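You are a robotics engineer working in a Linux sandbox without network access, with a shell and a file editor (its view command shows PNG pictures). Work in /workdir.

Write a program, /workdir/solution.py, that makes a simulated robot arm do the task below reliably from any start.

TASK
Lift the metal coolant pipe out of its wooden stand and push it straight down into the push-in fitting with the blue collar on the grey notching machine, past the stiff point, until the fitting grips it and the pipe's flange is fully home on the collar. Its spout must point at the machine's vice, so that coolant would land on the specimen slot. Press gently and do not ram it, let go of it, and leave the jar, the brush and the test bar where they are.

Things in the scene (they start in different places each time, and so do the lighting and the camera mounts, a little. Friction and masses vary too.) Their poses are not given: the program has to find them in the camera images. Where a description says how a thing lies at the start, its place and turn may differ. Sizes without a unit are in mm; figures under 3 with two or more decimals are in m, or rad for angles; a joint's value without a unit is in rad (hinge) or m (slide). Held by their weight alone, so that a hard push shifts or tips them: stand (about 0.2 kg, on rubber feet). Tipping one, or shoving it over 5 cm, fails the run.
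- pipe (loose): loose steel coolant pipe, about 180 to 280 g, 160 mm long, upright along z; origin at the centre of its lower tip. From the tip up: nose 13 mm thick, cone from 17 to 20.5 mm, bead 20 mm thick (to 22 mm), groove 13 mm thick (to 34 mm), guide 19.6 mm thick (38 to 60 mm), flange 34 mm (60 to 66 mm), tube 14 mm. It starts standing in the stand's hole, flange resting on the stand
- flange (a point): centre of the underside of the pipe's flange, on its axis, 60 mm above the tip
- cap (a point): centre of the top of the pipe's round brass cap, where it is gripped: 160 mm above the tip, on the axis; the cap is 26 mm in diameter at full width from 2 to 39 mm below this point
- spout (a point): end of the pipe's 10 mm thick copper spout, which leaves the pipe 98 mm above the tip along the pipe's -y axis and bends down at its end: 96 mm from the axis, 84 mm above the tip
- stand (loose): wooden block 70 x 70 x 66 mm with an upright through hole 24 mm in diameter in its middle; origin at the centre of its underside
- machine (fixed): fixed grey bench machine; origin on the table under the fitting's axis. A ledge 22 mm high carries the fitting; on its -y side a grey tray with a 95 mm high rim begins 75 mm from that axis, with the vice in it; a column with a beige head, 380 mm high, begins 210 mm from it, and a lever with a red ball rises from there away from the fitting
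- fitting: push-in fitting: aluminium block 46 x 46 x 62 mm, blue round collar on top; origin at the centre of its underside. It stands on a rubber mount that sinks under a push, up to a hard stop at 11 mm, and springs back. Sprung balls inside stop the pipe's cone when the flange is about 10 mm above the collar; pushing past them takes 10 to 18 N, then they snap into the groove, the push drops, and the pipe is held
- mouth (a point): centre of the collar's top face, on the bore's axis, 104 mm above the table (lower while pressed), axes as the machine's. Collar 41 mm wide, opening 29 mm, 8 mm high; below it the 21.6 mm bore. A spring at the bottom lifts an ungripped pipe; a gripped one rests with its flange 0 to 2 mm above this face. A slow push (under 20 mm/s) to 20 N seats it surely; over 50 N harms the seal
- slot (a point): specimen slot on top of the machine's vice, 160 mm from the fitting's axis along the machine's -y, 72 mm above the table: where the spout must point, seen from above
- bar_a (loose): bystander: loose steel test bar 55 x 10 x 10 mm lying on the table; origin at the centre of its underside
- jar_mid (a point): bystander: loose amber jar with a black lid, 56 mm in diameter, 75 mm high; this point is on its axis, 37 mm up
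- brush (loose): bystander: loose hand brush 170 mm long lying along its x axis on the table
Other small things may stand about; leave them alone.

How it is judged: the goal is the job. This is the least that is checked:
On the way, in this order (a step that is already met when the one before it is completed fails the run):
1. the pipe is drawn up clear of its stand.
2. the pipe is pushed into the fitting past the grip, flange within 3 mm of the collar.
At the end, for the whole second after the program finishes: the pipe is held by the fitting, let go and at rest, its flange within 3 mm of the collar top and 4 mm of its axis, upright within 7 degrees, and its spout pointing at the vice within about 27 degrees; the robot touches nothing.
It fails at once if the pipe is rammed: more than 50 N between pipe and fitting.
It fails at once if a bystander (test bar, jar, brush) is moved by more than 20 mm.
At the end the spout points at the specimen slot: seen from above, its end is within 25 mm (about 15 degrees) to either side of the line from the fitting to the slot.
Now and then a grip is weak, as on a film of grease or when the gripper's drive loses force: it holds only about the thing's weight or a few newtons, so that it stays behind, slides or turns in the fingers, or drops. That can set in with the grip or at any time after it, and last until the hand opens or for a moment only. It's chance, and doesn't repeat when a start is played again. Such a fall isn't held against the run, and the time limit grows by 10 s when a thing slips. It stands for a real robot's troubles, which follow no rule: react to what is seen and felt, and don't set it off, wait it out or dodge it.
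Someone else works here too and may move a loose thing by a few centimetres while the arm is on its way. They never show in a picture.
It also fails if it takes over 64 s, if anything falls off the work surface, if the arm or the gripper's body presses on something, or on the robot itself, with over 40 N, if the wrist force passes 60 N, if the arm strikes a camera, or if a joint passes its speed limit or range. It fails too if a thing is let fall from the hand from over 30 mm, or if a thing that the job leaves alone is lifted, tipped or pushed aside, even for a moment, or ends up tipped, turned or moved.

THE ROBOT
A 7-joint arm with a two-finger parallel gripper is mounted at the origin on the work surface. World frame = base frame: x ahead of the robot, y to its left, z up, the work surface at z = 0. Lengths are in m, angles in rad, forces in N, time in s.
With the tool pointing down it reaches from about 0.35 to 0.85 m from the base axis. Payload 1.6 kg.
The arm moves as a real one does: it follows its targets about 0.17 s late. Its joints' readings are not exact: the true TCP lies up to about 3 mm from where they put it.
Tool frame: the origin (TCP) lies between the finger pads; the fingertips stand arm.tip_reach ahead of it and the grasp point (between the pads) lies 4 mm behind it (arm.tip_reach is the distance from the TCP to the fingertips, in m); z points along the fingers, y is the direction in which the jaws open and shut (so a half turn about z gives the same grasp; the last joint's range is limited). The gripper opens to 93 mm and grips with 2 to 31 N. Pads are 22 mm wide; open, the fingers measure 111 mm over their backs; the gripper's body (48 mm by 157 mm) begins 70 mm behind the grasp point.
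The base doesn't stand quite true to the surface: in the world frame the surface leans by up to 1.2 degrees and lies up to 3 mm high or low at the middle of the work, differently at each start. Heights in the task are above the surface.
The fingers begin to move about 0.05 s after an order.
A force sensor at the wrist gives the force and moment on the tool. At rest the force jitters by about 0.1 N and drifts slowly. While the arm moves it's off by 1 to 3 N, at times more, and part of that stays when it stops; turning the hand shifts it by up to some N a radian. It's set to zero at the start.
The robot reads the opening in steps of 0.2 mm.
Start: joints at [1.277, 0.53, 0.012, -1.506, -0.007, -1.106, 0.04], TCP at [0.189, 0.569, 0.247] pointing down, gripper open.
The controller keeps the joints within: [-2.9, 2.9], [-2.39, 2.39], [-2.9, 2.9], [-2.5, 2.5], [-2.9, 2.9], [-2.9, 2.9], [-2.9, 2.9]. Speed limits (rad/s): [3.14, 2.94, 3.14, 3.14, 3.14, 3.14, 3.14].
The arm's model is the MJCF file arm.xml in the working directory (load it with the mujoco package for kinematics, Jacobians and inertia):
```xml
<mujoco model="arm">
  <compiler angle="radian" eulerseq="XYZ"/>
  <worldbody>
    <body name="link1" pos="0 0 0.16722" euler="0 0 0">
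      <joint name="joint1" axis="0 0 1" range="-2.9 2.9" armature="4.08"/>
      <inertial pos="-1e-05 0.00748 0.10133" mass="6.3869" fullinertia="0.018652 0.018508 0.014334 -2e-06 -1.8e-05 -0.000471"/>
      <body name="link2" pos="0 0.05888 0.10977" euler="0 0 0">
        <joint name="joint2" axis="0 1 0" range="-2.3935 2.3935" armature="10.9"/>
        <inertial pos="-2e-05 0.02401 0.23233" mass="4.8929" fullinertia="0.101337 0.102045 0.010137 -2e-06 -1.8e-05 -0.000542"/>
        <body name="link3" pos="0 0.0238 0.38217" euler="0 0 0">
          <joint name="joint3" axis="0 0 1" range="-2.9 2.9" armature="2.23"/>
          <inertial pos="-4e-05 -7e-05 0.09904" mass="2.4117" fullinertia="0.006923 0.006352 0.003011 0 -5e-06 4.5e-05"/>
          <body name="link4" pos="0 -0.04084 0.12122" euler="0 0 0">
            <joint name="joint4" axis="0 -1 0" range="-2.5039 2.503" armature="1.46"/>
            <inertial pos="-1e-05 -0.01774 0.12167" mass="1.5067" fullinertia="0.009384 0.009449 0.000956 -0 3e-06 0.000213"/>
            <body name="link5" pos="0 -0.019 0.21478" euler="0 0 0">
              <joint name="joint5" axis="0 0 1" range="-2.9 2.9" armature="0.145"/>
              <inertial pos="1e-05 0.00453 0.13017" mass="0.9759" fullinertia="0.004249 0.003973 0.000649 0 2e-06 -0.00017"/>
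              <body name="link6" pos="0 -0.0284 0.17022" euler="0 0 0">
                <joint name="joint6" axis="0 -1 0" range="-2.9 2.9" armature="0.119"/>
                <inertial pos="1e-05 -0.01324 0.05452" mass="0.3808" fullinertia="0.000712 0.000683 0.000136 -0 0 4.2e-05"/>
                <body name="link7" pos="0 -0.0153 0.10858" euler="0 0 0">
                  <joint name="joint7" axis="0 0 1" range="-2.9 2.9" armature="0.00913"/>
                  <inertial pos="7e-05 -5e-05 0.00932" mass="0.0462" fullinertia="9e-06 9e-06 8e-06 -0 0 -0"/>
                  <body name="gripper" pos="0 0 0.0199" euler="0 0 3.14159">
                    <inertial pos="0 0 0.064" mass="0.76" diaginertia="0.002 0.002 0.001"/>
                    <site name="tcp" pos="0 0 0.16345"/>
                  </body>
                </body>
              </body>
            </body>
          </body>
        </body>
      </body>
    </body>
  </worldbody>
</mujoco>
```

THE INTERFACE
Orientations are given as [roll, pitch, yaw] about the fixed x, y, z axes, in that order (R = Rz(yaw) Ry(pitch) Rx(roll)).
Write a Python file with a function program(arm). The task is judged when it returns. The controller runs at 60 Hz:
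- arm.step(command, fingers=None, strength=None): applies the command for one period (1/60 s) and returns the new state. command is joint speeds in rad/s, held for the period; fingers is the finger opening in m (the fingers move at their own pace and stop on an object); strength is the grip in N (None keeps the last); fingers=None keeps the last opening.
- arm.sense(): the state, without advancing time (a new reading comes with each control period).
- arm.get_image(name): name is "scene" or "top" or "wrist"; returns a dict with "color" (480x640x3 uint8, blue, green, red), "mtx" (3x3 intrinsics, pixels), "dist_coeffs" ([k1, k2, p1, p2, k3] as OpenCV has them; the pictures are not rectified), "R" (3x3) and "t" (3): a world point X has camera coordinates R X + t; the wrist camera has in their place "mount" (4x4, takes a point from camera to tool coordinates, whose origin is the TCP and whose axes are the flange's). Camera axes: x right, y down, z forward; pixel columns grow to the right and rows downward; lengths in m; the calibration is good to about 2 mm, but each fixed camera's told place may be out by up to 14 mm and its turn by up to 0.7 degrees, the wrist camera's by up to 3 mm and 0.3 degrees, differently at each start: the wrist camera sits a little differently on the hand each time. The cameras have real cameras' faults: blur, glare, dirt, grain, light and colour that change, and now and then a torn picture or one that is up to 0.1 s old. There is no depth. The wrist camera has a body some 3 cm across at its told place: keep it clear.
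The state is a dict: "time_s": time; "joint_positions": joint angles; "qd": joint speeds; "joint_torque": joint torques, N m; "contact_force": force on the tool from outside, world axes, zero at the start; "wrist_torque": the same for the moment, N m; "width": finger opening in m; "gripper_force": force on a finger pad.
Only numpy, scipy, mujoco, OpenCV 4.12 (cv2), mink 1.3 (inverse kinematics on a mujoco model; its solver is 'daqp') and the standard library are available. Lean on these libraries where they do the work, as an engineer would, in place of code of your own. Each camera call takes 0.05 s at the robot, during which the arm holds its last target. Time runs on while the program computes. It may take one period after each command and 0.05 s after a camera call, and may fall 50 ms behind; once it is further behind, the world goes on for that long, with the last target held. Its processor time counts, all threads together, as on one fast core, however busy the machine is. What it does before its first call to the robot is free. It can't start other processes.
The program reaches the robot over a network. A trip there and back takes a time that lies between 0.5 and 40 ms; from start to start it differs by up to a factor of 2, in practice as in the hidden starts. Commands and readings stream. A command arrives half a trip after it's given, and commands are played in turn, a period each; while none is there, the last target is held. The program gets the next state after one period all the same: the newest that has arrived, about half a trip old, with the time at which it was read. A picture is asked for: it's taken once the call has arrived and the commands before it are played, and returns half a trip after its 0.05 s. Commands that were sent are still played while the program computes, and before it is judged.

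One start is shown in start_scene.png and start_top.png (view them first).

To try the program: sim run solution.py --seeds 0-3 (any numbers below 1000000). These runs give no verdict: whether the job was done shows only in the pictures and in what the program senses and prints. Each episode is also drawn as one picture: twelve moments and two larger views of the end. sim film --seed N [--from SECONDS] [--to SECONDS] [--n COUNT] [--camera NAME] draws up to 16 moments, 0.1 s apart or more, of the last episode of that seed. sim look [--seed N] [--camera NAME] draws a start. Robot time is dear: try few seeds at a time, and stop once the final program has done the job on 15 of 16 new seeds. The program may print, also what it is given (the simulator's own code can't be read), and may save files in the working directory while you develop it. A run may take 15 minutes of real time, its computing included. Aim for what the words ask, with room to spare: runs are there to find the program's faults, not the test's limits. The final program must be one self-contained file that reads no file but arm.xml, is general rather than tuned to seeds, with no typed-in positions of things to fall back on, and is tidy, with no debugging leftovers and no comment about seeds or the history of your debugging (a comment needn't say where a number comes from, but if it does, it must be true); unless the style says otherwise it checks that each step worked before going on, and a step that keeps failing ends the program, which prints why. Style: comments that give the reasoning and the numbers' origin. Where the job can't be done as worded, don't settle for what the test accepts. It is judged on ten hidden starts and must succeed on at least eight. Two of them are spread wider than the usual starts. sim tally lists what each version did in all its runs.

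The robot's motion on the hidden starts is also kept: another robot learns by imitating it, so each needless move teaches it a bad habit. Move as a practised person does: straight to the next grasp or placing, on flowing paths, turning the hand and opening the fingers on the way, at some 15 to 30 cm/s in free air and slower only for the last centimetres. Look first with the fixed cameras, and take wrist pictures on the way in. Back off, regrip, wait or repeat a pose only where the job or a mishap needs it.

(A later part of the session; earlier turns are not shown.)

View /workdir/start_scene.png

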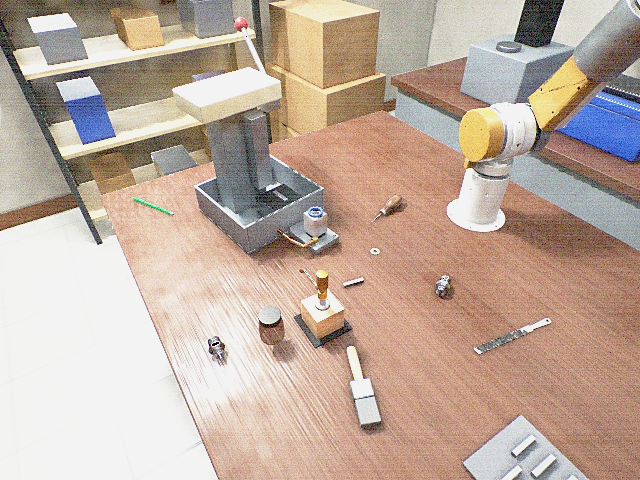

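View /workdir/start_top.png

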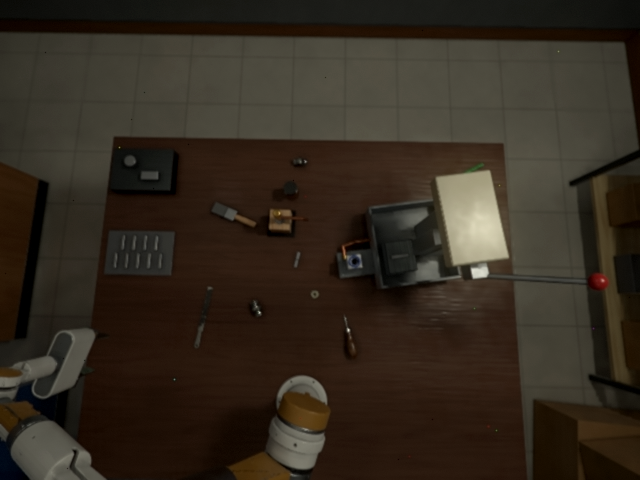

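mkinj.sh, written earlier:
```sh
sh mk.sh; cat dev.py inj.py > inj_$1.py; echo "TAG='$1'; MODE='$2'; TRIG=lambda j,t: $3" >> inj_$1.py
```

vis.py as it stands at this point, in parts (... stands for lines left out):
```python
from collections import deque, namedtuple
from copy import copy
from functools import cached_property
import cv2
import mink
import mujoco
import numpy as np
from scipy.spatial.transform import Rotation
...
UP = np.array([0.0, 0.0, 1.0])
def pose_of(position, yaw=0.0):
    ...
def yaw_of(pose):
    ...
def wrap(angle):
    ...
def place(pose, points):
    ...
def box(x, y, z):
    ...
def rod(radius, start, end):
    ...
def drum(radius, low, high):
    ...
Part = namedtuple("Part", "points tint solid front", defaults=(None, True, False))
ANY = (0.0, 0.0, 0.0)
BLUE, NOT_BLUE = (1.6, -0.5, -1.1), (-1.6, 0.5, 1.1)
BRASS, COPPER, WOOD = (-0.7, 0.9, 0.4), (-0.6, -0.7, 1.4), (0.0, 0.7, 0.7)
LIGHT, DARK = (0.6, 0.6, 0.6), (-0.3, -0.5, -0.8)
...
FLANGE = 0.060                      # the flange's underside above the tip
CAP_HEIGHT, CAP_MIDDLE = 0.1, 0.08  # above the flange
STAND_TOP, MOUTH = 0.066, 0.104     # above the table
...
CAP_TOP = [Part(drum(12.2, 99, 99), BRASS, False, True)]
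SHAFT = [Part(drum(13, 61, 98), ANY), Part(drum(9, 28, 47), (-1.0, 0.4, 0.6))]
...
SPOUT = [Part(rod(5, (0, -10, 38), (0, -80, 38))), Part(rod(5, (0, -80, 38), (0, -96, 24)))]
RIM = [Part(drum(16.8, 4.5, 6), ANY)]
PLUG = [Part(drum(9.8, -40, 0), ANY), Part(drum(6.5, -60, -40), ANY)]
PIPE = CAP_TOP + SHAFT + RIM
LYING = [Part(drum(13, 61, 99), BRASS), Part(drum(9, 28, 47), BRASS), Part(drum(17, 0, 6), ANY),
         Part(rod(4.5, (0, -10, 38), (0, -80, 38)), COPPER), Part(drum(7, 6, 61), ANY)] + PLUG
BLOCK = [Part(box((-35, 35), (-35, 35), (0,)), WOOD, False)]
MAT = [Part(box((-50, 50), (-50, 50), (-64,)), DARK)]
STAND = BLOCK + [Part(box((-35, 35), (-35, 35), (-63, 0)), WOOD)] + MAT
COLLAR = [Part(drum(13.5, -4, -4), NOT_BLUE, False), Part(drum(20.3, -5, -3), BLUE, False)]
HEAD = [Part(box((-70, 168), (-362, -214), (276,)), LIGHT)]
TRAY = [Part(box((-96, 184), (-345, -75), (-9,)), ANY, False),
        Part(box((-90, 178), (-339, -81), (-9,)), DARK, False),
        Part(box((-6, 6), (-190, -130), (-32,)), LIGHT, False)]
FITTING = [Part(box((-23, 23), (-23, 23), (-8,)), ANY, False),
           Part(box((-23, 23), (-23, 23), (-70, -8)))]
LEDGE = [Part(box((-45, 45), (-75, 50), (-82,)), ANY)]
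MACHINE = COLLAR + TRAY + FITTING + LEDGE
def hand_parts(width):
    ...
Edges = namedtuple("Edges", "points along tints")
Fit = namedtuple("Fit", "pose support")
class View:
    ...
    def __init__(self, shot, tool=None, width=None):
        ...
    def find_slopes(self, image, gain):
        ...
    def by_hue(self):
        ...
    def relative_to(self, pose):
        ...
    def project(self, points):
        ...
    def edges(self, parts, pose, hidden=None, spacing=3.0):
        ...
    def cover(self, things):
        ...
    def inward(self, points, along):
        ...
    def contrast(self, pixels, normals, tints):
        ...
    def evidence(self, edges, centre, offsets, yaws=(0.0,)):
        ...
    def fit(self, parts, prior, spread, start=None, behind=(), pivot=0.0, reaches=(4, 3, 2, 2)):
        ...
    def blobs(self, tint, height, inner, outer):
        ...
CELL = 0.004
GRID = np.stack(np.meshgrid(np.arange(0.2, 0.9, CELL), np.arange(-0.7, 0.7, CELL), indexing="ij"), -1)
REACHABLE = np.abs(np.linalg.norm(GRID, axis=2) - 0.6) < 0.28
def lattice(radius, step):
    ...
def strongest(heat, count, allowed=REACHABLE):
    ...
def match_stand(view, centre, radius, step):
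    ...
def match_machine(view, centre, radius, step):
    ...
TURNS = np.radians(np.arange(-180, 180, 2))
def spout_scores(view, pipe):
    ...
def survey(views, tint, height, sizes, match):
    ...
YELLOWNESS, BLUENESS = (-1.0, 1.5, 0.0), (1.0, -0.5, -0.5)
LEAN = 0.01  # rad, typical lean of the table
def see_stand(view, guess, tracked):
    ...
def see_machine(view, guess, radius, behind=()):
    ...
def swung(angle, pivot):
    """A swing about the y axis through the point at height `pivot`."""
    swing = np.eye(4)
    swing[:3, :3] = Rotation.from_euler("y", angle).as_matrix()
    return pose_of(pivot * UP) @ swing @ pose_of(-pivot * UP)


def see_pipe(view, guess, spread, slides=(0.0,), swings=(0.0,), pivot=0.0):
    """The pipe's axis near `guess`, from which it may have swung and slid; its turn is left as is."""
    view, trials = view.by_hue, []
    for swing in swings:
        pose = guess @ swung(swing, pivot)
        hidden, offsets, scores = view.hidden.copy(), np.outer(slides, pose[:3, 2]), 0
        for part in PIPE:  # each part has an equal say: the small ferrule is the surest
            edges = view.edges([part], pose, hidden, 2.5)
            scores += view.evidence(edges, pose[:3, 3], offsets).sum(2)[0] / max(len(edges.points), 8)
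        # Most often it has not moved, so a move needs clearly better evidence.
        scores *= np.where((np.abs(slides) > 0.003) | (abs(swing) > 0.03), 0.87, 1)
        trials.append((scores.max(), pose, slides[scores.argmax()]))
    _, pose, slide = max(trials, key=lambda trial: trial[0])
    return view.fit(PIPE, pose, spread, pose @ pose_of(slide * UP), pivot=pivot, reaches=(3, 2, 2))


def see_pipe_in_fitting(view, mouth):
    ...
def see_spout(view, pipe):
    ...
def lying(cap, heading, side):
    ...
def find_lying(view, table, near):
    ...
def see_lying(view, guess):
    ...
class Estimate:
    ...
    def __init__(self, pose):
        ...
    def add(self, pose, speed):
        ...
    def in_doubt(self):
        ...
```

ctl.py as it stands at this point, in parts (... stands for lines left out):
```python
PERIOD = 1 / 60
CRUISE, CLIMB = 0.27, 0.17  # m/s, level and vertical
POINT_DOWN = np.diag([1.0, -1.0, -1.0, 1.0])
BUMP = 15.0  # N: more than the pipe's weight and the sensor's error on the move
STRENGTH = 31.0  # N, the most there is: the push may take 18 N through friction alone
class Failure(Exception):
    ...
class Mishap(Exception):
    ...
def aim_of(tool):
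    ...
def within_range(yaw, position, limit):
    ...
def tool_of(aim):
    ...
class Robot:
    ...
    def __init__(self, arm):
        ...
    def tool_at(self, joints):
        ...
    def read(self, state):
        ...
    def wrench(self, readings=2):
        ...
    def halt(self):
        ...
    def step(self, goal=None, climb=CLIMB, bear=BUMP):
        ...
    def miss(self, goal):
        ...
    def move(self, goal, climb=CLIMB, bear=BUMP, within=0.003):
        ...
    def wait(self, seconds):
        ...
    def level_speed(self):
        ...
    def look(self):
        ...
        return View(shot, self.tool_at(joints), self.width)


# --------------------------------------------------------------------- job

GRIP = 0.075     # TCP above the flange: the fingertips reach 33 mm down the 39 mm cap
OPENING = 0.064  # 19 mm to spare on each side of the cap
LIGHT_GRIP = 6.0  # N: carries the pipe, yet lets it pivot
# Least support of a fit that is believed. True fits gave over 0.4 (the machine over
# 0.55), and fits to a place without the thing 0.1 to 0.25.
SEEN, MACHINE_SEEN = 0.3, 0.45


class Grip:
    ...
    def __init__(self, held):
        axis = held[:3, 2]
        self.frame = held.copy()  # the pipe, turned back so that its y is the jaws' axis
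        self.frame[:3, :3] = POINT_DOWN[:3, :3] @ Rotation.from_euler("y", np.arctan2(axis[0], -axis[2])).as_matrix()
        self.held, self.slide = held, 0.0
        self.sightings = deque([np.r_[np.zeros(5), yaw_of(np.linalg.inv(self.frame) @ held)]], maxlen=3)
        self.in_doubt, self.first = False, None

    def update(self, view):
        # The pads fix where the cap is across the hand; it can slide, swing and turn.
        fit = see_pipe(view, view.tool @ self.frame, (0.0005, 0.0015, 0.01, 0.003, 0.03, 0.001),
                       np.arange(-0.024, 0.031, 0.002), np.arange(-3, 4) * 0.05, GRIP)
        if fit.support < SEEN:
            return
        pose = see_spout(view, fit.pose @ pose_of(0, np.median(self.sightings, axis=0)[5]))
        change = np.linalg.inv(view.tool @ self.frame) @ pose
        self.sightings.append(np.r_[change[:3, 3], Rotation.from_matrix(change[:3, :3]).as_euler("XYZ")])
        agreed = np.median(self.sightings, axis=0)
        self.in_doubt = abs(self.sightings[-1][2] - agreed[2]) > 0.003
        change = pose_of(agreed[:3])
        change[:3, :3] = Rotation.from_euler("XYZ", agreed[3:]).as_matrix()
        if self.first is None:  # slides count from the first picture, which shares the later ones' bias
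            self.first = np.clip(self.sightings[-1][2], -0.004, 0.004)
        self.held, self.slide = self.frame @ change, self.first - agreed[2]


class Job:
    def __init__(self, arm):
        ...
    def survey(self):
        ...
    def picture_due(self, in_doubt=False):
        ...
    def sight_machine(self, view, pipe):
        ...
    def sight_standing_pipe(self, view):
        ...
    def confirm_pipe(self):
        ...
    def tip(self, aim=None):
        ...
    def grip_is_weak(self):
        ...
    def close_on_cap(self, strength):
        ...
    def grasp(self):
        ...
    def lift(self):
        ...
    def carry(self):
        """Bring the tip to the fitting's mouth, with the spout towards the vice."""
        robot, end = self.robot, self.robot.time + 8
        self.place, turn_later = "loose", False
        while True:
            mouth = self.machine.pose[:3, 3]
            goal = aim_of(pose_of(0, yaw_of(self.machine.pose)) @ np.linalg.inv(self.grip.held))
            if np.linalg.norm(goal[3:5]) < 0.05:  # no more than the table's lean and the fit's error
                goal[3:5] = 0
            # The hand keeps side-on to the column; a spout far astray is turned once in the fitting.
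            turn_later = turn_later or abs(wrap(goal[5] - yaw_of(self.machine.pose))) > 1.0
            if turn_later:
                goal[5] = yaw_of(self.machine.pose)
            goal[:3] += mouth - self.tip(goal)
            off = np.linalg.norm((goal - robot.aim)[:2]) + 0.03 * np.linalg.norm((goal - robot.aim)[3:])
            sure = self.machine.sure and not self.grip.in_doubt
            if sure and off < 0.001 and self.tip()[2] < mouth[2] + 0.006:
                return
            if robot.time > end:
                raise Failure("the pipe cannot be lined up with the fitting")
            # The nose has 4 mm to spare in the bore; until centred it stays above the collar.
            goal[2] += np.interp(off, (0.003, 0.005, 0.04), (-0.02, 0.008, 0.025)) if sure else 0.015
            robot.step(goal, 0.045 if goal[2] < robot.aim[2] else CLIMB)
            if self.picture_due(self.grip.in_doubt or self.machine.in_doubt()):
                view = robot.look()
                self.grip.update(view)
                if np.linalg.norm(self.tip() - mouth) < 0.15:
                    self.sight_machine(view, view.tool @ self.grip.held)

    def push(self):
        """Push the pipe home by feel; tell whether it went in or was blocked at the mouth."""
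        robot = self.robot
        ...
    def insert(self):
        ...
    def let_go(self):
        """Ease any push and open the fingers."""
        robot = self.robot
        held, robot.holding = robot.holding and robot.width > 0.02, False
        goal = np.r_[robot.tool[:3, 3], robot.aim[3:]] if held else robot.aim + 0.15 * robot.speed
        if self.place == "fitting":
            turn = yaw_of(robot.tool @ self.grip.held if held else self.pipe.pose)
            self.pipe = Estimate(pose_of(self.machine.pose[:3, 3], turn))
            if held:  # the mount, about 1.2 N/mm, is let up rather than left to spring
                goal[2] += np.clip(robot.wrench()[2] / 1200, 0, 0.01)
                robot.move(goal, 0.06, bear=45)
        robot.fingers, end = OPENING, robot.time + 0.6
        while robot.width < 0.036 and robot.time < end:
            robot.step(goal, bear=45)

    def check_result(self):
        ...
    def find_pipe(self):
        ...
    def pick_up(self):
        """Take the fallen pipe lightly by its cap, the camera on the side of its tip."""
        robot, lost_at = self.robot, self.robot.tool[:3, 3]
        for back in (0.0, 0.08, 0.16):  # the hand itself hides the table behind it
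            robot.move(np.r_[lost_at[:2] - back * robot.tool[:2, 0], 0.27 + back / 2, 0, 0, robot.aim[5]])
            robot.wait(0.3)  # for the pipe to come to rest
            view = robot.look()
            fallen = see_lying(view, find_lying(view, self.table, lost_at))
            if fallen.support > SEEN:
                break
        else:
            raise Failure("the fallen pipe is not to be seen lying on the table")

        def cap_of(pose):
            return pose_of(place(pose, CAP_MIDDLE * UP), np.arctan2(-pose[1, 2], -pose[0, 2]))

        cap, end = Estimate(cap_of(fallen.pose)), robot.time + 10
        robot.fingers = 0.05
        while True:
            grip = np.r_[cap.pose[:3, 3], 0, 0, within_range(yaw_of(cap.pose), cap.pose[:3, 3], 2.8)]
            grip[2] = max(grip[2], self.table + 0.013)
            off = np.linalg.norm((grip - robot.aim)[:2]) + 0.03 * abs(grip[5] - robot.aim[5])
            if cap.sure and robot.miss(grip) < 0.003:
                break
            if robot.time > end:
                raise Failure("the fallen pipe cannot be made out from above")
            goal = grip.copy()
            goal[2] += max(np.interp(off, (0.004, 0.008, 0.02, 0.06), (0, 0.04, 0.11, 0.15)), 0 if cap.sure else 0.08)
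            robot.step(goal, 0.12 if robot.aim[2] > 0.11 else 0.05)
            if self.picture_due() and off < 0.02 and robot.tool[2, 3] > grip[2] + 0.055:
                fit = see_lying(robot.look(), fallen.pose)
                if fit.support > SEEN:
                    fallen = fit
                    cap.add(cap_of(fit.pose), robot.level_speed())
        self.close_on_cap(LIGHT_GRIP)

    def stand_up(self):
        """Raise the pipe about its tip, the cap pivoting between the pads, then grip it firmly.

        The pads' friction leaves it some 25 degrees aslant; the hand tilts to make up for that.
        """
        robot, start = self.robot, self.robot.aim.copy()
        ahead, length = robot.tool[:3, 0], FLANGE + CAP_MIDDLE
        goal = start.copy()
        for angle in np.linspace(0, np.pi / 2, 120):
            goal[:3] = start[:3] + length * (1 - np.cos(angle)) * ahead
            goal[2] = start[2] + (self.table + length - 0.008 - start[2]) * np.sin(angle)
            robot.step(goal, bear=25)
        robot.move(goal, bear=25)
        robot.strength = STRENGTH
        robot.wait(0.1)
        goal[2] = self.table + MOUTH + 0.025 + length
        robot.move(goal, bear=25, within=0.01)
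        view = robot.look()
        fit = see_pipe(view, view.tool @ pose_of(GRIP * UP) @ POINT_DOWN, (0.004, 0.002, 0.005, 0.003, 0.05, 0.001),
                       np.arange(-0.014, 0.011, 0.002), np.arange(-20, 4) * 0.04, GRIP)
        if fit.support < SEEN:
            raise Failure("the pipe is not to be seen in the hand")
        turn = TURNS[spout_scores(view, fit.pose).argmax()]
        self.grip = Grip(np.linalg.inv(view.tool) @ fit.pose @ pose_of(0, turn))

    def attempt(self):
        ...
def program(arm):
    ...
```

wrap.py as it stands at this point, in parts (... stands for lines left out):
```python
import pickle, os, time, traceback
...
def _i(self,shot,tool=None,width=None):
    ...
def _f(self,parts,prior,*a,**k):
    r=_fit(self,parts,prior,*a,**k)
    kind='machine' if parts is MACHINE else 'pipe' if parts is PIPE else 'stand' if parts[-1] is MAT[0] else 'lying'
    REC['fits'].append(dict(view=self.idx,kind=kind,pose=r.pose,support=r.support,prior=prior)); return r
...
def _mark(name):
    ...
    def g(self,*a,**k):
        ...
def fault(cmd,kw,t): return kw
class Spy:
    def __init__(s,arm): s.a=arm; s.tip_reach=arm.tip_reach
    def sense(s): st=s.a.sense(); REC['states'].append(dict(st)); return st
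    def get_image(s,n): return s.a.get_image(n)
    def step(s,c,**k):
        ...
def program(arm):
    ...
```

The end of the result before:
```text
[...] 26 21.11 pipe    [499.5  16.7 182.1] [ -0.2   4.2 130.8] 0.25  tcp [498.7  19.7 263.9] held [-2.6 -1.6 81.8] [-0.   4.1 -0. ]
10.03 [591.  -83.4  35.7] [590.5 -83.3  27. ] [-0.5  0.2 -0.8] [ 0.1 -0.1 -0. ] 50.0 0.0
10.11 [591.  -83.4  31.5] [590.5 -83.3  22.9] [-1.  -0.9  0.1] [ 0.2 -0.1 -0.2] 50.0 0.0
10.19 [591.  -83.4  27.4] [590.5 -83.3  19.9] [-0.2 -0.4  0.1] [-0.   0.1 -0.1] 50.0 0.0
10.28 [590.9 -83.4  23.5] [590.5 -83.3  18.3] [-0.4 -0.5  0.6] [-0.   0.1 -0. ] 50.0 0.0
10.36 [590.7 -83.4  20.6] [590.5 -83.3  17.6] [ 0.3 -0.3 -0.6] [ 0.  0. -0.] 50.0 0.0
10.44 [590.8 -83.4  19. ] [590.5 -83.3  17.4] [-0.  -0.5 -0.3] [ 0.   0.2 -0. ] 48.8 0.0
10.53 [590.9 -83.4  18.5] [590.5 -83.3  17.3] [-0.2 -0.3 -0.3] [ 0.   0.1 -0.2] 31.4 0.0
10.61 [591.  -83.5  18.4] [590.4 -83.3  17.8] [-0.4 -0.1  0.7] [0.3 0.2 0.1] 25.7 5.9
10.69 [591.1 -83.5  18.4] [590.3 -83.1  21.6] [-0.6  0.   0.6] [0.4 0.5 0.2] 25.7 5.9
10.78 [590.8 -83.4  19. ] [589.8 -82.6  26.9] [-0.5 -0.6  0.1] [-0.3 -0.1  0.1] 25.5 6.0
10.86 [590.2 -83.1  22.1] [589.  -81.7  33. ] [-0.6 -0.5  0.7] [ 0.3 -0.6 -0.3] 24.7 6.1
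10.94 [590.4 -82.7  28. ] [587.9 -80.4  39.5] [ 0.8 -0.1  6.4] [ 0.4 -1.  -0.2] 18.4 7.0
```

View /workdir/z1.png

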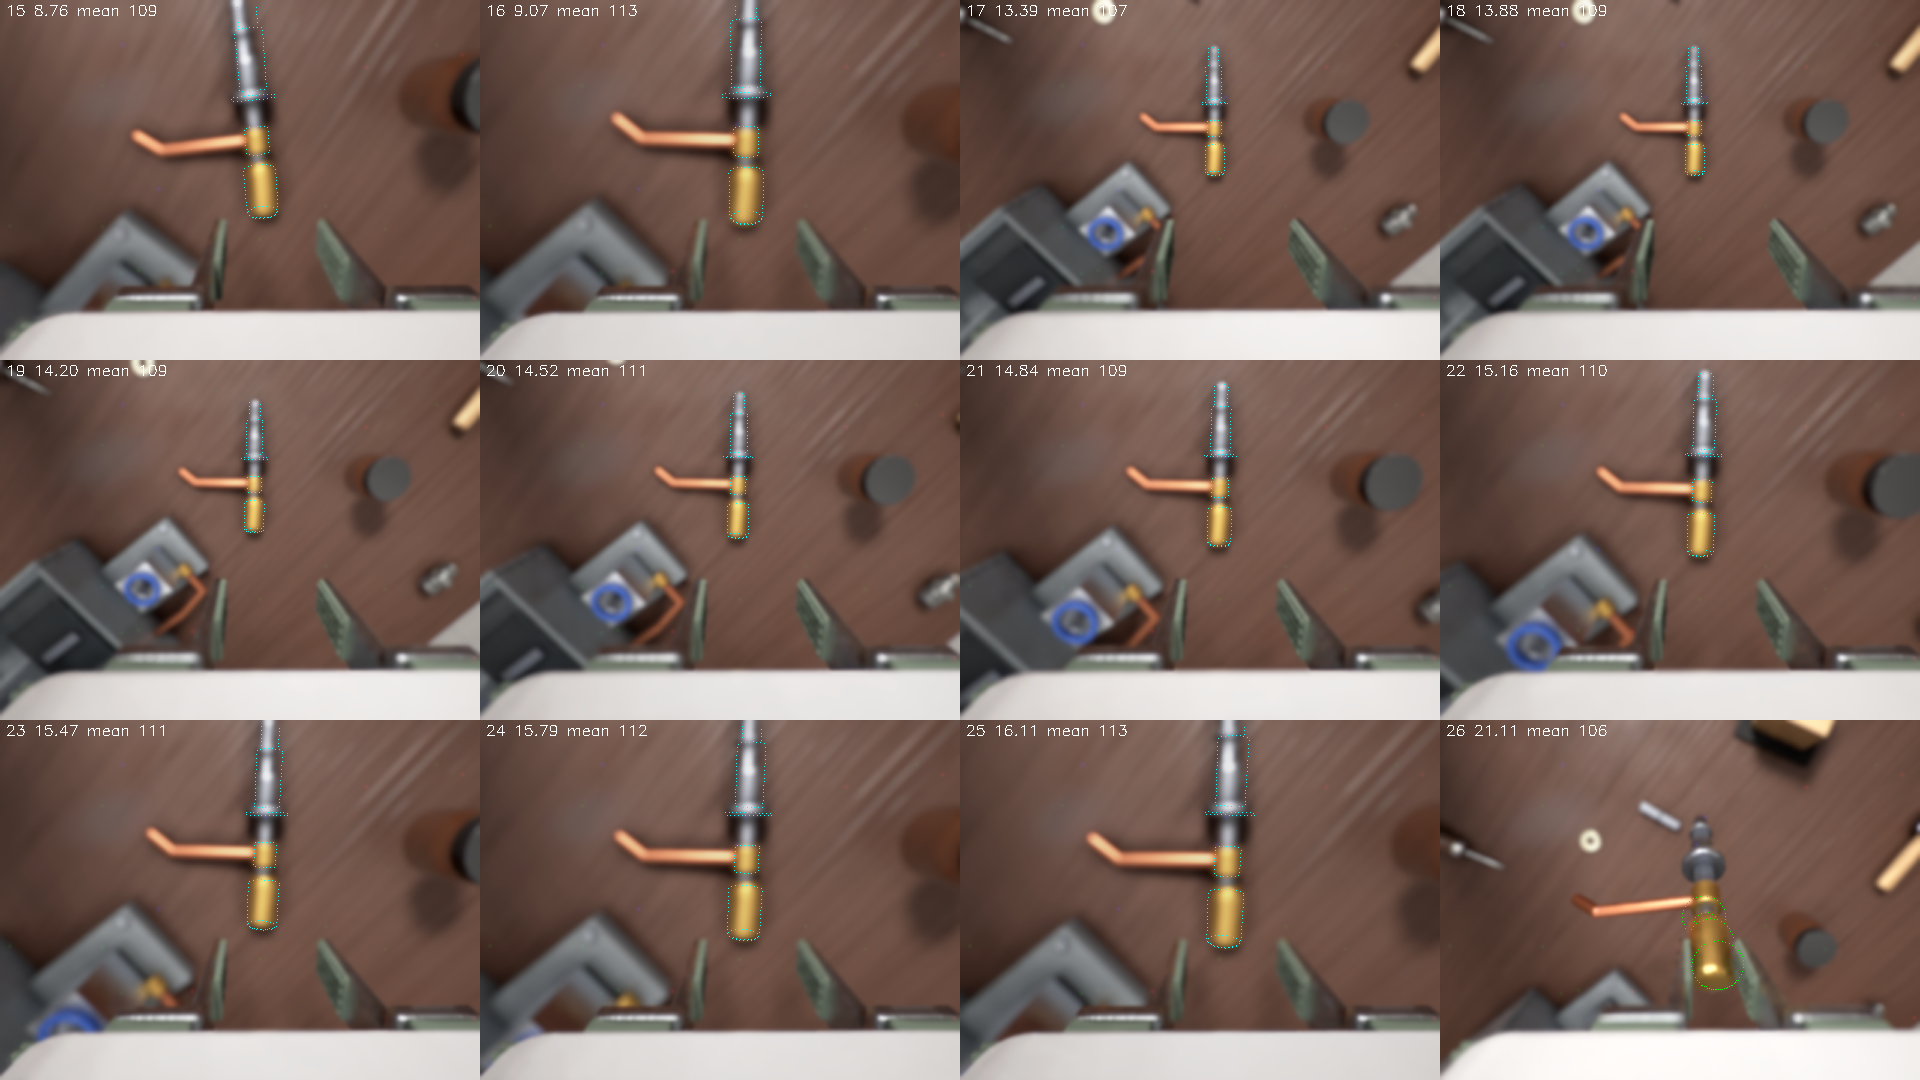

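```bash
cd /workdir; python - <<'E'
s=open('vis.py').read()
def rep(a,b,c=1):
    global s
    assert a in s,a
    s=s.replace(a,b)
a=s.index("LYING = [");b=s.index("BLOCK = [")
s=s[:a]+'''# Seen from the side, as when it lies on the table or hangs aslant.
SIDEWAYS = [Part(drum(13, 61, 99), BRASS), Part(drum(9, 28, 47), BRASS), Part(drum(17, 0, 6), ANY)] + PLUG
LYING = SIDEWAYS + [Part(rod(4.5, (0, -10, 38), (0, -80, 38)), COPPER)]
'''+s[b:]
rep("swings=(0.0,), pivot=0.0):","swings=(0.0,), pivot=0.0, parts=PIPE):"); rep("for part in PIPE:  #","for part in parts:  #"); rep("return view.fit(PIPE, pose, spread, pose @","return view.fit(parts, pose, spread, pose @")
open('vis.py','w').write(s)
s=open('ctl.py').read()
rep("        self.held, self.slide = held, 0.0\n","        self.parts = PIPE if abs(axis[0]) < 0.2 else SIDEWAYS\n        self.held, self.slide = held, 0.0\n")
rep("np.arange(-3, 4) * 0.05, GRIP)","np.arange(-3, 4) * 0.05, GRIP, self.parts)")
a=s.index("        view = robot.look()\n        fit = see_pipe(view, view.tool @ pose_of(GRIP");b=s.index("        turn = TURNS[spout_scores(view, fit.pose)")
s=s[:a]+'''        view = robot.look()
        fit = max((see_pipe(view, view.tool @ pose_of((across, 0, GRIP)) @ POINT_DOWN,
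                            (0.003, 0.002, 0.005, 0.005, 0.05, 0.001), np.arange(-0.02, 0.007, 0.002),
                            np.arange(-20, 2) * 0.04, GRIP, SIDEWAYS) for across in (-0.004, 0.0, 0.004)),
                  key=lambda fit: fit.support)
        if fit.support < SEEN:
            raise Failure("the pipe cannot be made out in the hand")
'''+s[b:]
rep("        robot.fingers = 0.05\n","        robot.fingers = 0.037  # narrow, as the pipe may lie against something\n")
rep('''            grip[2] = max(grip[2], self.table + 0.013)
''','''            grip[2] += 0.02
''')
rep("if cap.sure and robot.miss(grip) < 0.003:","if cap.sure and robot.miss(grip) < 0.006:")
rep("(0, 0.04, 0.11, 0.15)), 0 if cap.sure else 0.08)","(0, 0.04, 0.09, 0.13)), 0 if cap.sure else 0.06)")
rep("robot.tool[2, 3] > grip[2] + 0.055","robot.tool[2, 3] > grip[2] + 0.035")
rep('''        self.close_on_cap(LIGHT_GRIP)
''','''        # Feel for the table: the fingertips have to reach well below the cap's middle.
        rest, grip[2] = robot.wrench(10)[2], self.table
        while robot.wrench()[2] < rest + 4 and robot.miss(grip) > 0.002:
            robot.step(grip, 0.025)
        robot.halt()
        robot.move(robot.aim + [0, 0, 0.002, 0, 0, 0], bear=40, within=0.0015)
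        self.close_on_cap(LIGHT_GRIP)
''')
rep("0, 0, robot.aim[5]])\n            robot.wait(0.3)","0, 0, robot.aim[5]], bear=40)\n            robot.wait(0.3)")
rep('''        robot.fingers, end = OPENING, robot.time + 0.6
''','''        robot.fingers, end = (0.037 if self.place == "loose" else OPENING), robot.time + 0.6
''')
rep("robot.width < 0.036 and","robot.width < 0.034 and")
s=s.replace("0.037  # narrow, as the pipe may lie against something","NARROW").replace("(0.037 if","(NARROW if")
rep("LIGHT_GRIP = 6.0","NARROW = 0.037   # for a fallen pipe, which may lie against something\nLIGHT_GRIP = 6.0")
open('ctl.py','w').write(s)
s=open('wrap.py').read()
rep("'pipe' if parts is PIPE else","'pipe' if parts is PIPE or parts is SIDEWAYS else")
open('wrap.py','w').write(s)
E
sh mkinj.sh b drop "PHASE[0]=='carry' and t>PHASE[1]+0.8"; python an.py "
R=load('03175b');r=R['views'][26];view=View(r['shot'],r['tool'],r['width'])
for a in (-.004,0,.004):
  f=see_pipe(view, view.tool @ pose_of((a, 0, GRIP)) @ POINT_DOWN,(0.003, 0.002, 0.005, 0.005, 0.05, 0.001), np.arange(-0.02, 0.007, 0.002),np.arange(-20, 2) * 0.04, GRIP, SIDEWAYS); h=np.linalg.inv(view.tool)@f.pose; print(h[:3,3]*1000,eul(POINT_DOWN@h),f.support)
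"; sim run inj_b.py --seeds 10,12,14 | grep -v "^  printed"
```

```text
[36.4 -2.2 83.7] [  0.  -27.9  -0. ] 0.5263157894736842
[37.1 -3.  73. ] [  0.  -26.9  -0. ] 0.44881889763779526
[37.3 -3.2 70.9] [  0.  -26.3  -0. ] 0.4838709677419355
seed 10: ran (30.72 s, 0.72 s of it while the program computed)
  peaks (forces smoothed over 0.04 s; joint_speed as a share of its limit): {'wrist_N': 26.21, 'joint_speed': 0.51}
    fault on 4.5667
    Mishap: the pipe slipped out of the fingers; the pipe's place is now: loose.
    Pushed with 27 N to a depth of 67 mm; felt the snap.
    The spout points 166 degrees off the slot.
    Mishap: the spout has to be turned; the pipe's place is now: fitting.
    The spout points 2 degrees off the slot.
    Done: the pipe is seated and its spout points at the vice.
    survey@0.0 grasp@0.0 lift@3.1 carry@3.8 let_go@5.0 find_pipe@5.2 pick_up@5.3 stand_up@11.4 carry@15.1 push@17.7 let_go@21.1 check_result@21.7 grasp@22.5 let_go@28.4 check_result@28.5
    rec 03175b
seed 12: ran (26.31 s, 0.81 s of it while the program computed)
  peaks (forces smoothed over 0.04 s; joint_speed as a share of its limit): {'wrist_N': 18.51, 'joint_speed': 0.6}
    fault on 5.1333
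    Mishap: the pipe slipped out of the fingers; the pipe's place is now: loose.
    Blocked at the mouth: backing off for another look.
    Blocked at the mouth: backing off for another look.
    Blocked at the mouth: backing off for another look.
    Stopped: the pipe does not go into the fitting.
    survey@0.0 grasp@0.0 lift@3.6 carry@4.3 let_go@5.6 find_pipe@5.8 pick_up@6.5 stand_up@12.6 carry@16.3 push@19.1 carry@20.6 push@21.6 carry@22.8 push@23.6
    rec 74610b
seed 14: ran (32.44 s, 2.09 s of it while the program computed)
  peaks (forces smoothed over 0.04 s; joint_speed as a share of its limit): {'wrist_N': 25.77, 'joint_speed': 0.45}
    fault on 4.2167
    Mishap: the pipe slipped out of the fingers; the pipe's place is now: loose.
    Mishap: the fingers did not close on the cap; the pipe's place is now: loose.
    Mishap: the fingers did not close on the cap; the pipe's place is now: loose.
    Mishap: the fingers did not close on the cap; the pipe's place is now: loose.
    Mishap: the fingers did not close on the cap; the pipe's place is now: loose.
    Stopped: too many mishaps.
    survey@0.0 grasp@0.0 lift@2.7 carry@3.4 let_go@4.7 find_pipe@4.9 pick_up@5.1 let_go@10.4 find_pipe@10.7 pick_up@10.7 let_go@17.2 find_pipe@17.4 pick_up@17.4 let_go@24.0 find_pipe@24.2 pick_up@24.2 let_go@30.8 find_pipe@31.0
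    rec 04216b
seed 10 drawn, picture: /workdir/pics/film_41_10.png
seed 12 drawn, picture: /workdir/pics/film_41_12.png
seed 14 drawn, picture: /workdir/pics/film_41_14.png
3 run
```

View /workdir/pics/film_41_14.png

```bash
cd /workdir; python an.py "R=load('74610b');n=len(R['views']);sheet(R,[i for i in range(n) if R['views'][i]['t']>15][:12]);fits(R);states(R,19,20.6,6)" | cut -c1-160| tail -58;  python an.py "R=load('04216b');states(R,9,10.6,6)"
```

View /workdir/z1.png

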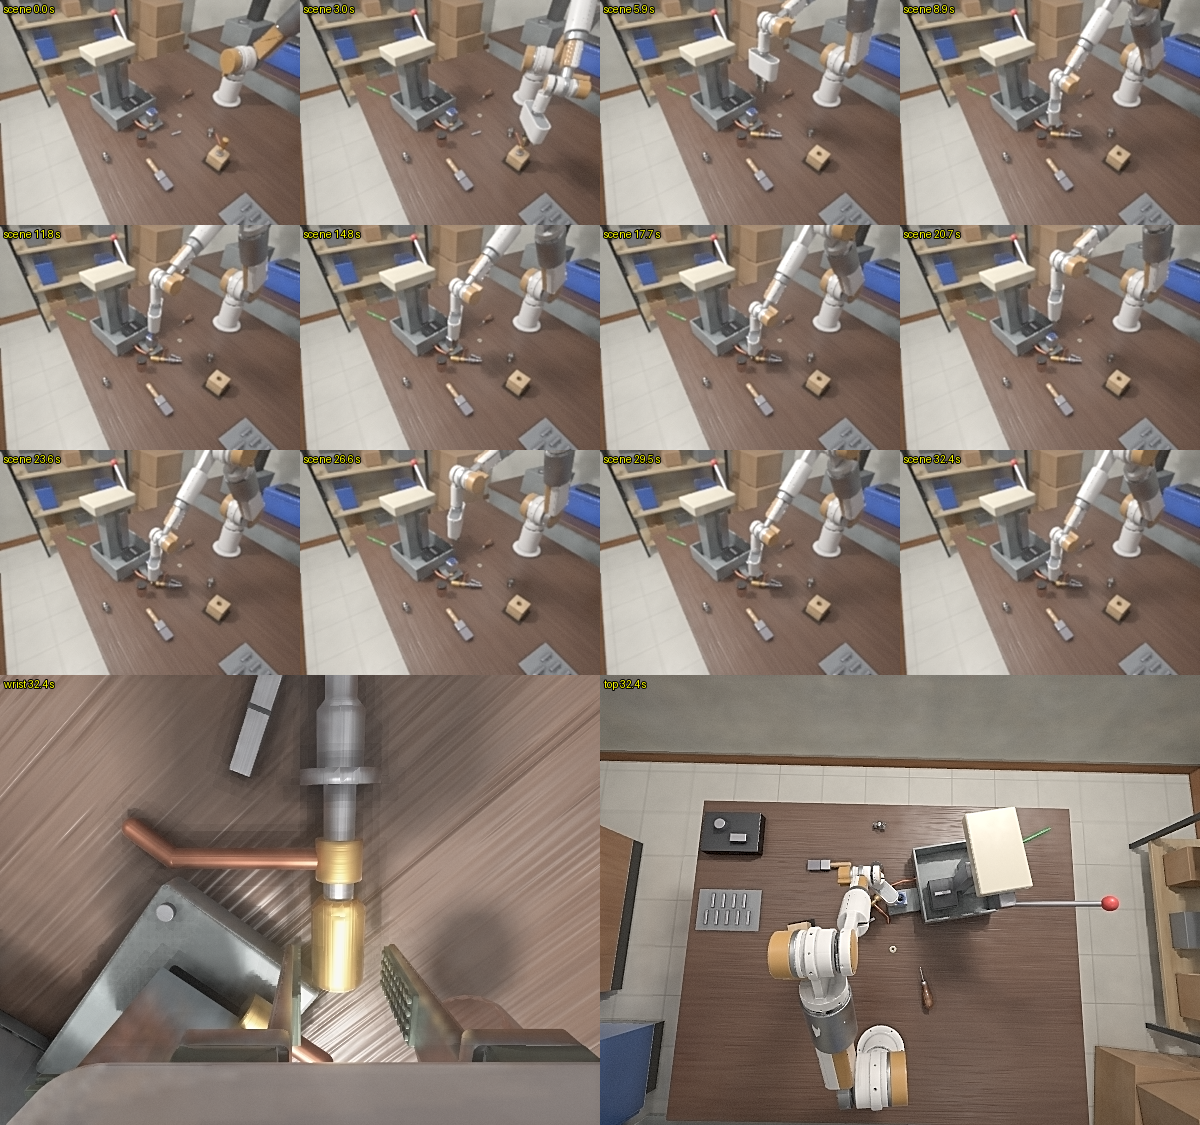

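```text
19  7.31 lying   [605.6  16.1  12.3] [ 61.2  89.3 126.9] 0.37  tcp [ 583.5 -171.5  270.4]
20  9.24 lying   [605.9  12.6  17.2] [ 179.3   87.4 -117.5] 0.37  tcp [635.3  70.3 156.2]
21  9.56 lying   [606.2  10.5  21.4] [-151.2   84.2  -87.6] 0.40  tcp [641.8  84.6 121.7]
22  9.88 lying   [606.4  10.   22.2] [-144.8   81.9  -80.3] 0.36  tcp [642.9  83.4  98.7]
23 10.19 lying   [606.7   9.8  21.9] [-148.6   82.9  -84.8] 0.35  tcp [642.4  82.2  82. ]
24 16.32 pipe    [556.  -95.1 201.7] [   0.4  -45.2 -116.6] 0.30  tcp [580.8 -43.8 259.1] held [57.1 -0.4 57.3] [  0.1 -45.3   0. ]
24 16.32 pipe    [555.9 -95.5 203. ] [   0.4  -45.2 -116.6] 0.29  tcp [580.8 -43.8 259.1] held [57.5 -0.4 56. ] [  0.1 -45.3   0. ]
24 16.32 pipe    [555.2 -97.4 207.7] [   0.3  -45.8 -116.6] 0.30  tcp [580.8 -43.8 259.1] held [59.5 -0.7 51.2] [  0.  -45.9  -0. ]
25 16.62 pipe    [553.8 -96.3 213.3] [  -0.1  -44.7 -116.1] 0.28  tcp [580.2 -44.4 265.6] held [58.2  0.8 52.2] [ -0.  -44.8  -0. ]
25 16.62 machine [ 582.2 -170.2  104.5] [ -0.4   0.6 -10. ] 0.71  tcp [580.2 -44.4 265.6]
26 16.94 pipe    [ 564.2 -133.   216.2] [  -0.2  -41.5 -105.7] 0.25  tcp [578.8 -79.6 271.6] held [59.3 -0.7 51.1] [ -0.  -45.8  -0. ]
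26 16.94 machine [ 587.5 -176.6  104.4] [-0.1  0.5 -7. ] 0.74  tcp [578.8 -79.6 271.6]
27 17.09 pipe    [ 572.3 -166.1  212.4] [ -0.3 -37.1 -96.7] 0.28  tcp [ 577.5 -115.6  271.8] held [58.5 -1.1 51.7] [  0.  -45.1   0. ]
27 17.09 machine [ 582.3 -170.8  108.8] [-0.6  0.8 -7.8] 0.66  tcp [ 577.5 -115.6  271.8]
28 17.41 pipe    [ 587.1 -203.2  203.4] [ -0.4 -31.5 -75.1] 0.39  tcp [ 576.7 -159.5  268.1] held [62.2  0.7 48.3] [  0.  -48.9  -0. ]
28 17.41 machine [ 581.1 -170.1  108.3] [ 0.3  0.4 -8.3] 0.67  tcp [ 576.7 -159.5  268.1]
29 17.69 pipe    [ 598.8 -204.8  200.2] [ -0.3 -27.6 -55.9] 0.38  tcp [ 577.1 -170.8  268.5] held [66.   0.7 44. ] [ -0.1 -53.4  -0. ]
29 17.69 machine [ 582.4 -171.9  116.2] [-0.9  1.  -7.9] 0.59  tcp [ 577.1 -170.8  268.5]
30 17.98 pipe    [ 594.9 -184.4  190. ] [ -0.1 -13.1 -39.6] 0.26  tcp [ 577.1 -171.2  265. ] held [59.7 -1.3 50.5] [  0.  -46.4   0. ]
30 17.98 machine [ 578.3 -166.1  100.7] [-0.7 -0.8 -6.8] 0.68  tcp [ 577.1 -171.2  265. ]
31 18.27 pipe    [ 587.5 -173.3  180.3] [ -0.  -5. -24.] 0.26  tcp [ 576.6 -169.9  257.8] held [59.3 -1.5 51.2] [  0.  -45.8   0. ]
31 18.27 machine [ 576.9 -166.6  104.2] [-0.9 -0.9 -5.4] 0.70  tcp [ 576.6 -169.9  257.8]
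32 18.58 pipe    [ 578.6 -165.9  171.5] [  0.1   0.6 -12.3] 0.21  tcp [ 574.5 -166.9  249.9] held [59.3 -1.8 51.6] [  0.  -45.6   0. ]
32 18.58 machine [ 581.  -168.3  105.7] [-0.8 -1.3 -8.5] 0.63  tcp [ 574.5 -166.9  249.9]
33 18.70 pipe    [ 584.9 -167.1  166.1] [ 0.  -4.9 -9.4] 0.30  tcp [ 574.  -165.8  245.5] held [65.8 -0.4 45.7] [ -0.  -52.4   0. ]
33 18.70 machine [ 581.3 -168.3  105.8] [-0.7 -1.5 -8.7] 0.77  tcp [ 574.  -165.8  245.5]
34 19.02 pipe    [ 584.  -167.2  168.7] [-0.1 -2.8 -7.3] 0.30  tcp [ 576.  -166.4  248.6] held [66.2 -0.3 45.4] [ -0.1 -52.6   0. ]
34 19.02 machine [ 582.9 -168.6  108.6] [ 0.1 -0.7 -9.8] 0.70  tcp [ 576.  -166.4  248.6]
35 20.63 pipe    [ 581.7 -168.7  183.4] [-0.  -0.7 -8.8] 0.27  tcp [ 576.7 -168.4  263.6] held [66.6 -0.5 44.8] [ -0.  -53.2   0. ]
35 20.63 machine [ 581.7 -168.8  109.7] [ 0.  -0.6 -9.9] 0.79  tcp [ 576.7 -168.4  263.6]
36 20.92 pipe    [ 583.4 -167.5  186.2] [ -0.   -1.2 -10.7] 0.38  tcp [ 577.9 -166.3  266.2] held [66.9  0.2 44.2] [ -0.  -53.7  -0. ]
36 20.92 machine [ 582.8 -167.8  107.6] [  0.1  -0.1 -10.6] 0.84  tcp [ 577.9 -166.3  266.2]
37 21.20 pipe    [ 584.7 -167.4  182.5] [  0.   -1.5 -21.8] 0.35  tcp [ 579.2 -165.2  262.3] held [66.9  0.1 43.8] [ -0.  -53.9  -0. ]
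37 21.20 machine [ 581.4 -168.8  105.2] [ -0.   -0.4 -11.7] 0.59  tcp [ 579.2 -165.2  262.3]
38 21.52 pipe    [ 583.3 -169.4  175.4] [  0.   -0.7 -35.7] 0.36  tcp [ 579.1 -166.8  255.5] held [66.9 -0.2 44.4] [ -0.1 -53.6  -0. ]
38 21.52 machine [ 580.4 -168.6  105.2] [-0.  -0.1 -9.9] 0.76  tcp [ 579.1 -166.8  255.5]
39 22.91 pipe    [ 573.8 -159.5  184. ] [  0.1   8.4 -42.6] 0.28  tcp [ 578.1 -165.   262.9] held [59.4 -1.1 52.4] [  0.  -45.2   0. ]
39 22.91 machine [ 581.  -168.9  106.1] [-0.1 -0.  -9.2] 0.72  tcp [ 578.1 -165.   262.9]
40 23.19 pipe    [ 574.3 -161.8  185.3] [  0.1   7.6 -42.1] 0.31  tcp [ 577.9 -166.7  264.2] held [60.  -1.1 51.6] [  0. -46.   0.]
40 23.19 machine [ 581.7 -169.5  106. ] [-0.  -0.  -8.9] 0.69  tcp [ 577.9 -166.7  264.2]
41 23.51 pipe    [ 581.5 -169.5  177.7] [  0.    0.1 -41.2] 0.35  tcp [ 578.6 -167.   258.1] held [66.9  0.1 44.7] [ -0.1 -53.4  -0. ]
41 23.51 machine [ 581.5 -169.1  105.6] [-0.1 -0.  -9.5] 0.73  tcp [ 578.6 -167.   258.1]
19.05 [ 577.4 -166.7  246.7] [ 577.1 -167.6  239.5] [-0.2  0.7 -1. ] [-0.8 -6.7  0.4] 25.3 31.0
19.15 [ 577.4 -167.2  241.6] [ 577.2 -168.   235. ] [-0.4  1.1 -0.5] [-0.5 -5.5  0.3] 25.3 31.0
19.25 [ 577.5 -167.8  237. ] [ 577.2 -168.1  230.5] [ 1.2  0.4 -1. ] [-1.2 -9.9  0.5] 25.3 31.0
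19.35 [ 577.5 -168.1  233.7] [ 577.4 -168.1  226. ] [ 2.2  0.6 -0.1] [ -1.6 -10.9   0.3] 25.3 31.0
19.45 [ 577.7 -168.3  231.1] [ 577.5 -168.1  221.5] [1.7 0.7 5. ] [ 0.4 -4.2 -0.3] 25.3 31.0
19.55 [ 577.5 -168.3  227.8] [ 577.5 -168.1  219.4] [0.5 0.5 8.2] [ 2.2  1.5 -0.4] 25.3 31.0
19.65 [ 577.3 -168.4  225.1] [ 577.2 -168.   217.8] [ 1.1  0.8 11. ] [ 3.2  4.6 -0.9] 25.3 31.0
19.75 [ 577.  -168.4  223.5] [ 576.7 -167.8  216.4] [ 1.4  1.  12.1] [ 3.9  6.2 -1.2] 25.3 31.0
19.85 [ 576.6 -168.3  222.2] [ 576.3 -167.7  215.2] [ 1.3  1.5 13.5] [ 4.5  8.  -1.1] 25.3 31.0
19.95 [ 576.  -168.3  222. ] [ 576.6 -168.3  226. ] [ 1.   1.  11.6] [ 3.3  6.2 -0.6] 25.3 31.0
20.05 [ 576.2 -168.3  224.6] [ 576.6 -168.3  236.3] [1.4 1.8 6.4] [ 1.2 -2.  -0.2] 25.3 31.0
20.15 [ 576.8 -168.3  230.2] [ 576.6 -168.3  248.2] [ 1.5 -0.2 -2. ] [ -1.9 -12.6   0.3] 25.3 31.0
20.25 [ 576.6 -168.3  240.6] [ 576.6 -168.3  256.5] [ 2.2 -0.7 -0.7] [-1.4 -9.7  0.4] 25.3 31.0
20.35 [ 576.6 -168.5  251.2] [ 576.6 -168.3  261.6] [-1.6  0.8 -0.4] [-1.2 -6.9  0.3] 25.3 31.0
20.45 [ 576.8 -168.5  258.6] [ 576.6 -168.3  264.3] [-0.1  0.1 -0.7] [-0.9 -6.6  0.3] 25.3 31.0
20.55 [ 576.8 -168.5  262.7] [ 576.6 -168.3  265.4] [-0.1  0.8 -1.7] [-1.2 -6.7  0.6] 25.3 31.0
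9.07 [577.3  19.6  66.2] [576.6  19.7  56.1] [-0.8  0.7 -0.4] [ 0.  0. -0.] 37.0 0.0
9.20 [577.1  19.4  59.3] [577.   20.4  50.7] [ 0.3  0.3 -0.4] [-0.1  0.1  0.1] 37.0 0.0
9.30 [577.4  19.3  54.4] [577.1  20.5  45.7] [-0.6  0.7  0.2] [0. 0. 0.] 37.0 0.0
9.40 [577.7  19.7  49.4] [577.2  20.6  40.7] [-0.4 -0.2 -0.7] [ 0.1 -0.2  0. ] 37.0 0.0
9.50 [577.7  20.1  44.3] [577.2  20.6  36.2] [-0.3  0.3  0.1] [-0.  -0.1 -0.1] 37.0 0.0
9.60 [577.6  20.4  39.5] [577.2  20.6  33.9] [-0.7  0.7 -0.1] [ 0.   0.1 -0.2] 37.0 0.0
9.70 [577.5  20.5  36. ] [577.2  20.6  31.9] [0.  0.2 0. ] [ 0.  -0.1 -0. ] 37.0 0.0
9.80 [577.7  20.5  33.9] [577.2  20.6  29.4] [-0.2  0.3 -0.2] [0.1 0.1 0. ] 37.0 0.0
9.90 [577.9  20.6  31.8] [577.2  20.6  26.9] [-0.5  0.2 -0.8] [ 0.1 -0.  -0. ] 37.0 0.0
10.00 [577.9  20.6  29.3] [577.2  20.6  24.4] [-0.1  0.4 -0.2] [-0.2  0.  -0.2] 37.0 0.0
10.10 [578.   20.5  27.6] [577.9  20.6  28.8] [-3.   3.1 26.4] [-0.6  8.6 -1.1] 37.0 13.3
10.20 [578.   20.5  28.2] [577.9  20.6  29.7] [-2.1  1.4  6.9] [ 0.3  4.7 -0.6] 37.0 3.6
10.30 [578.   20.6  28.8] [577.9  20.6  30. ] [ 0.3  0.2 -0.1] [-0.   0.1  0.1] 37.0 0.0
10.40 [577.5  20.5  29.2] [577.9  20.6  30.1] [-0.1 -0.2 -0.1] [ 0.2 -0.1 -0.1] 22.8 0.0
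10.50 [578.   20.5  30.2] [577.9  20.6  30.1] [-1.1 -0.4  5.2] [-0.1  2.  -0.2] 10.3 5.4
10.60 [578.2  20.6  30.5] [577.9  20.6  30.1] [ 0.1 -0.2  0.1] [-0.2 -0.2 -0. ] 28.2 0.0
```

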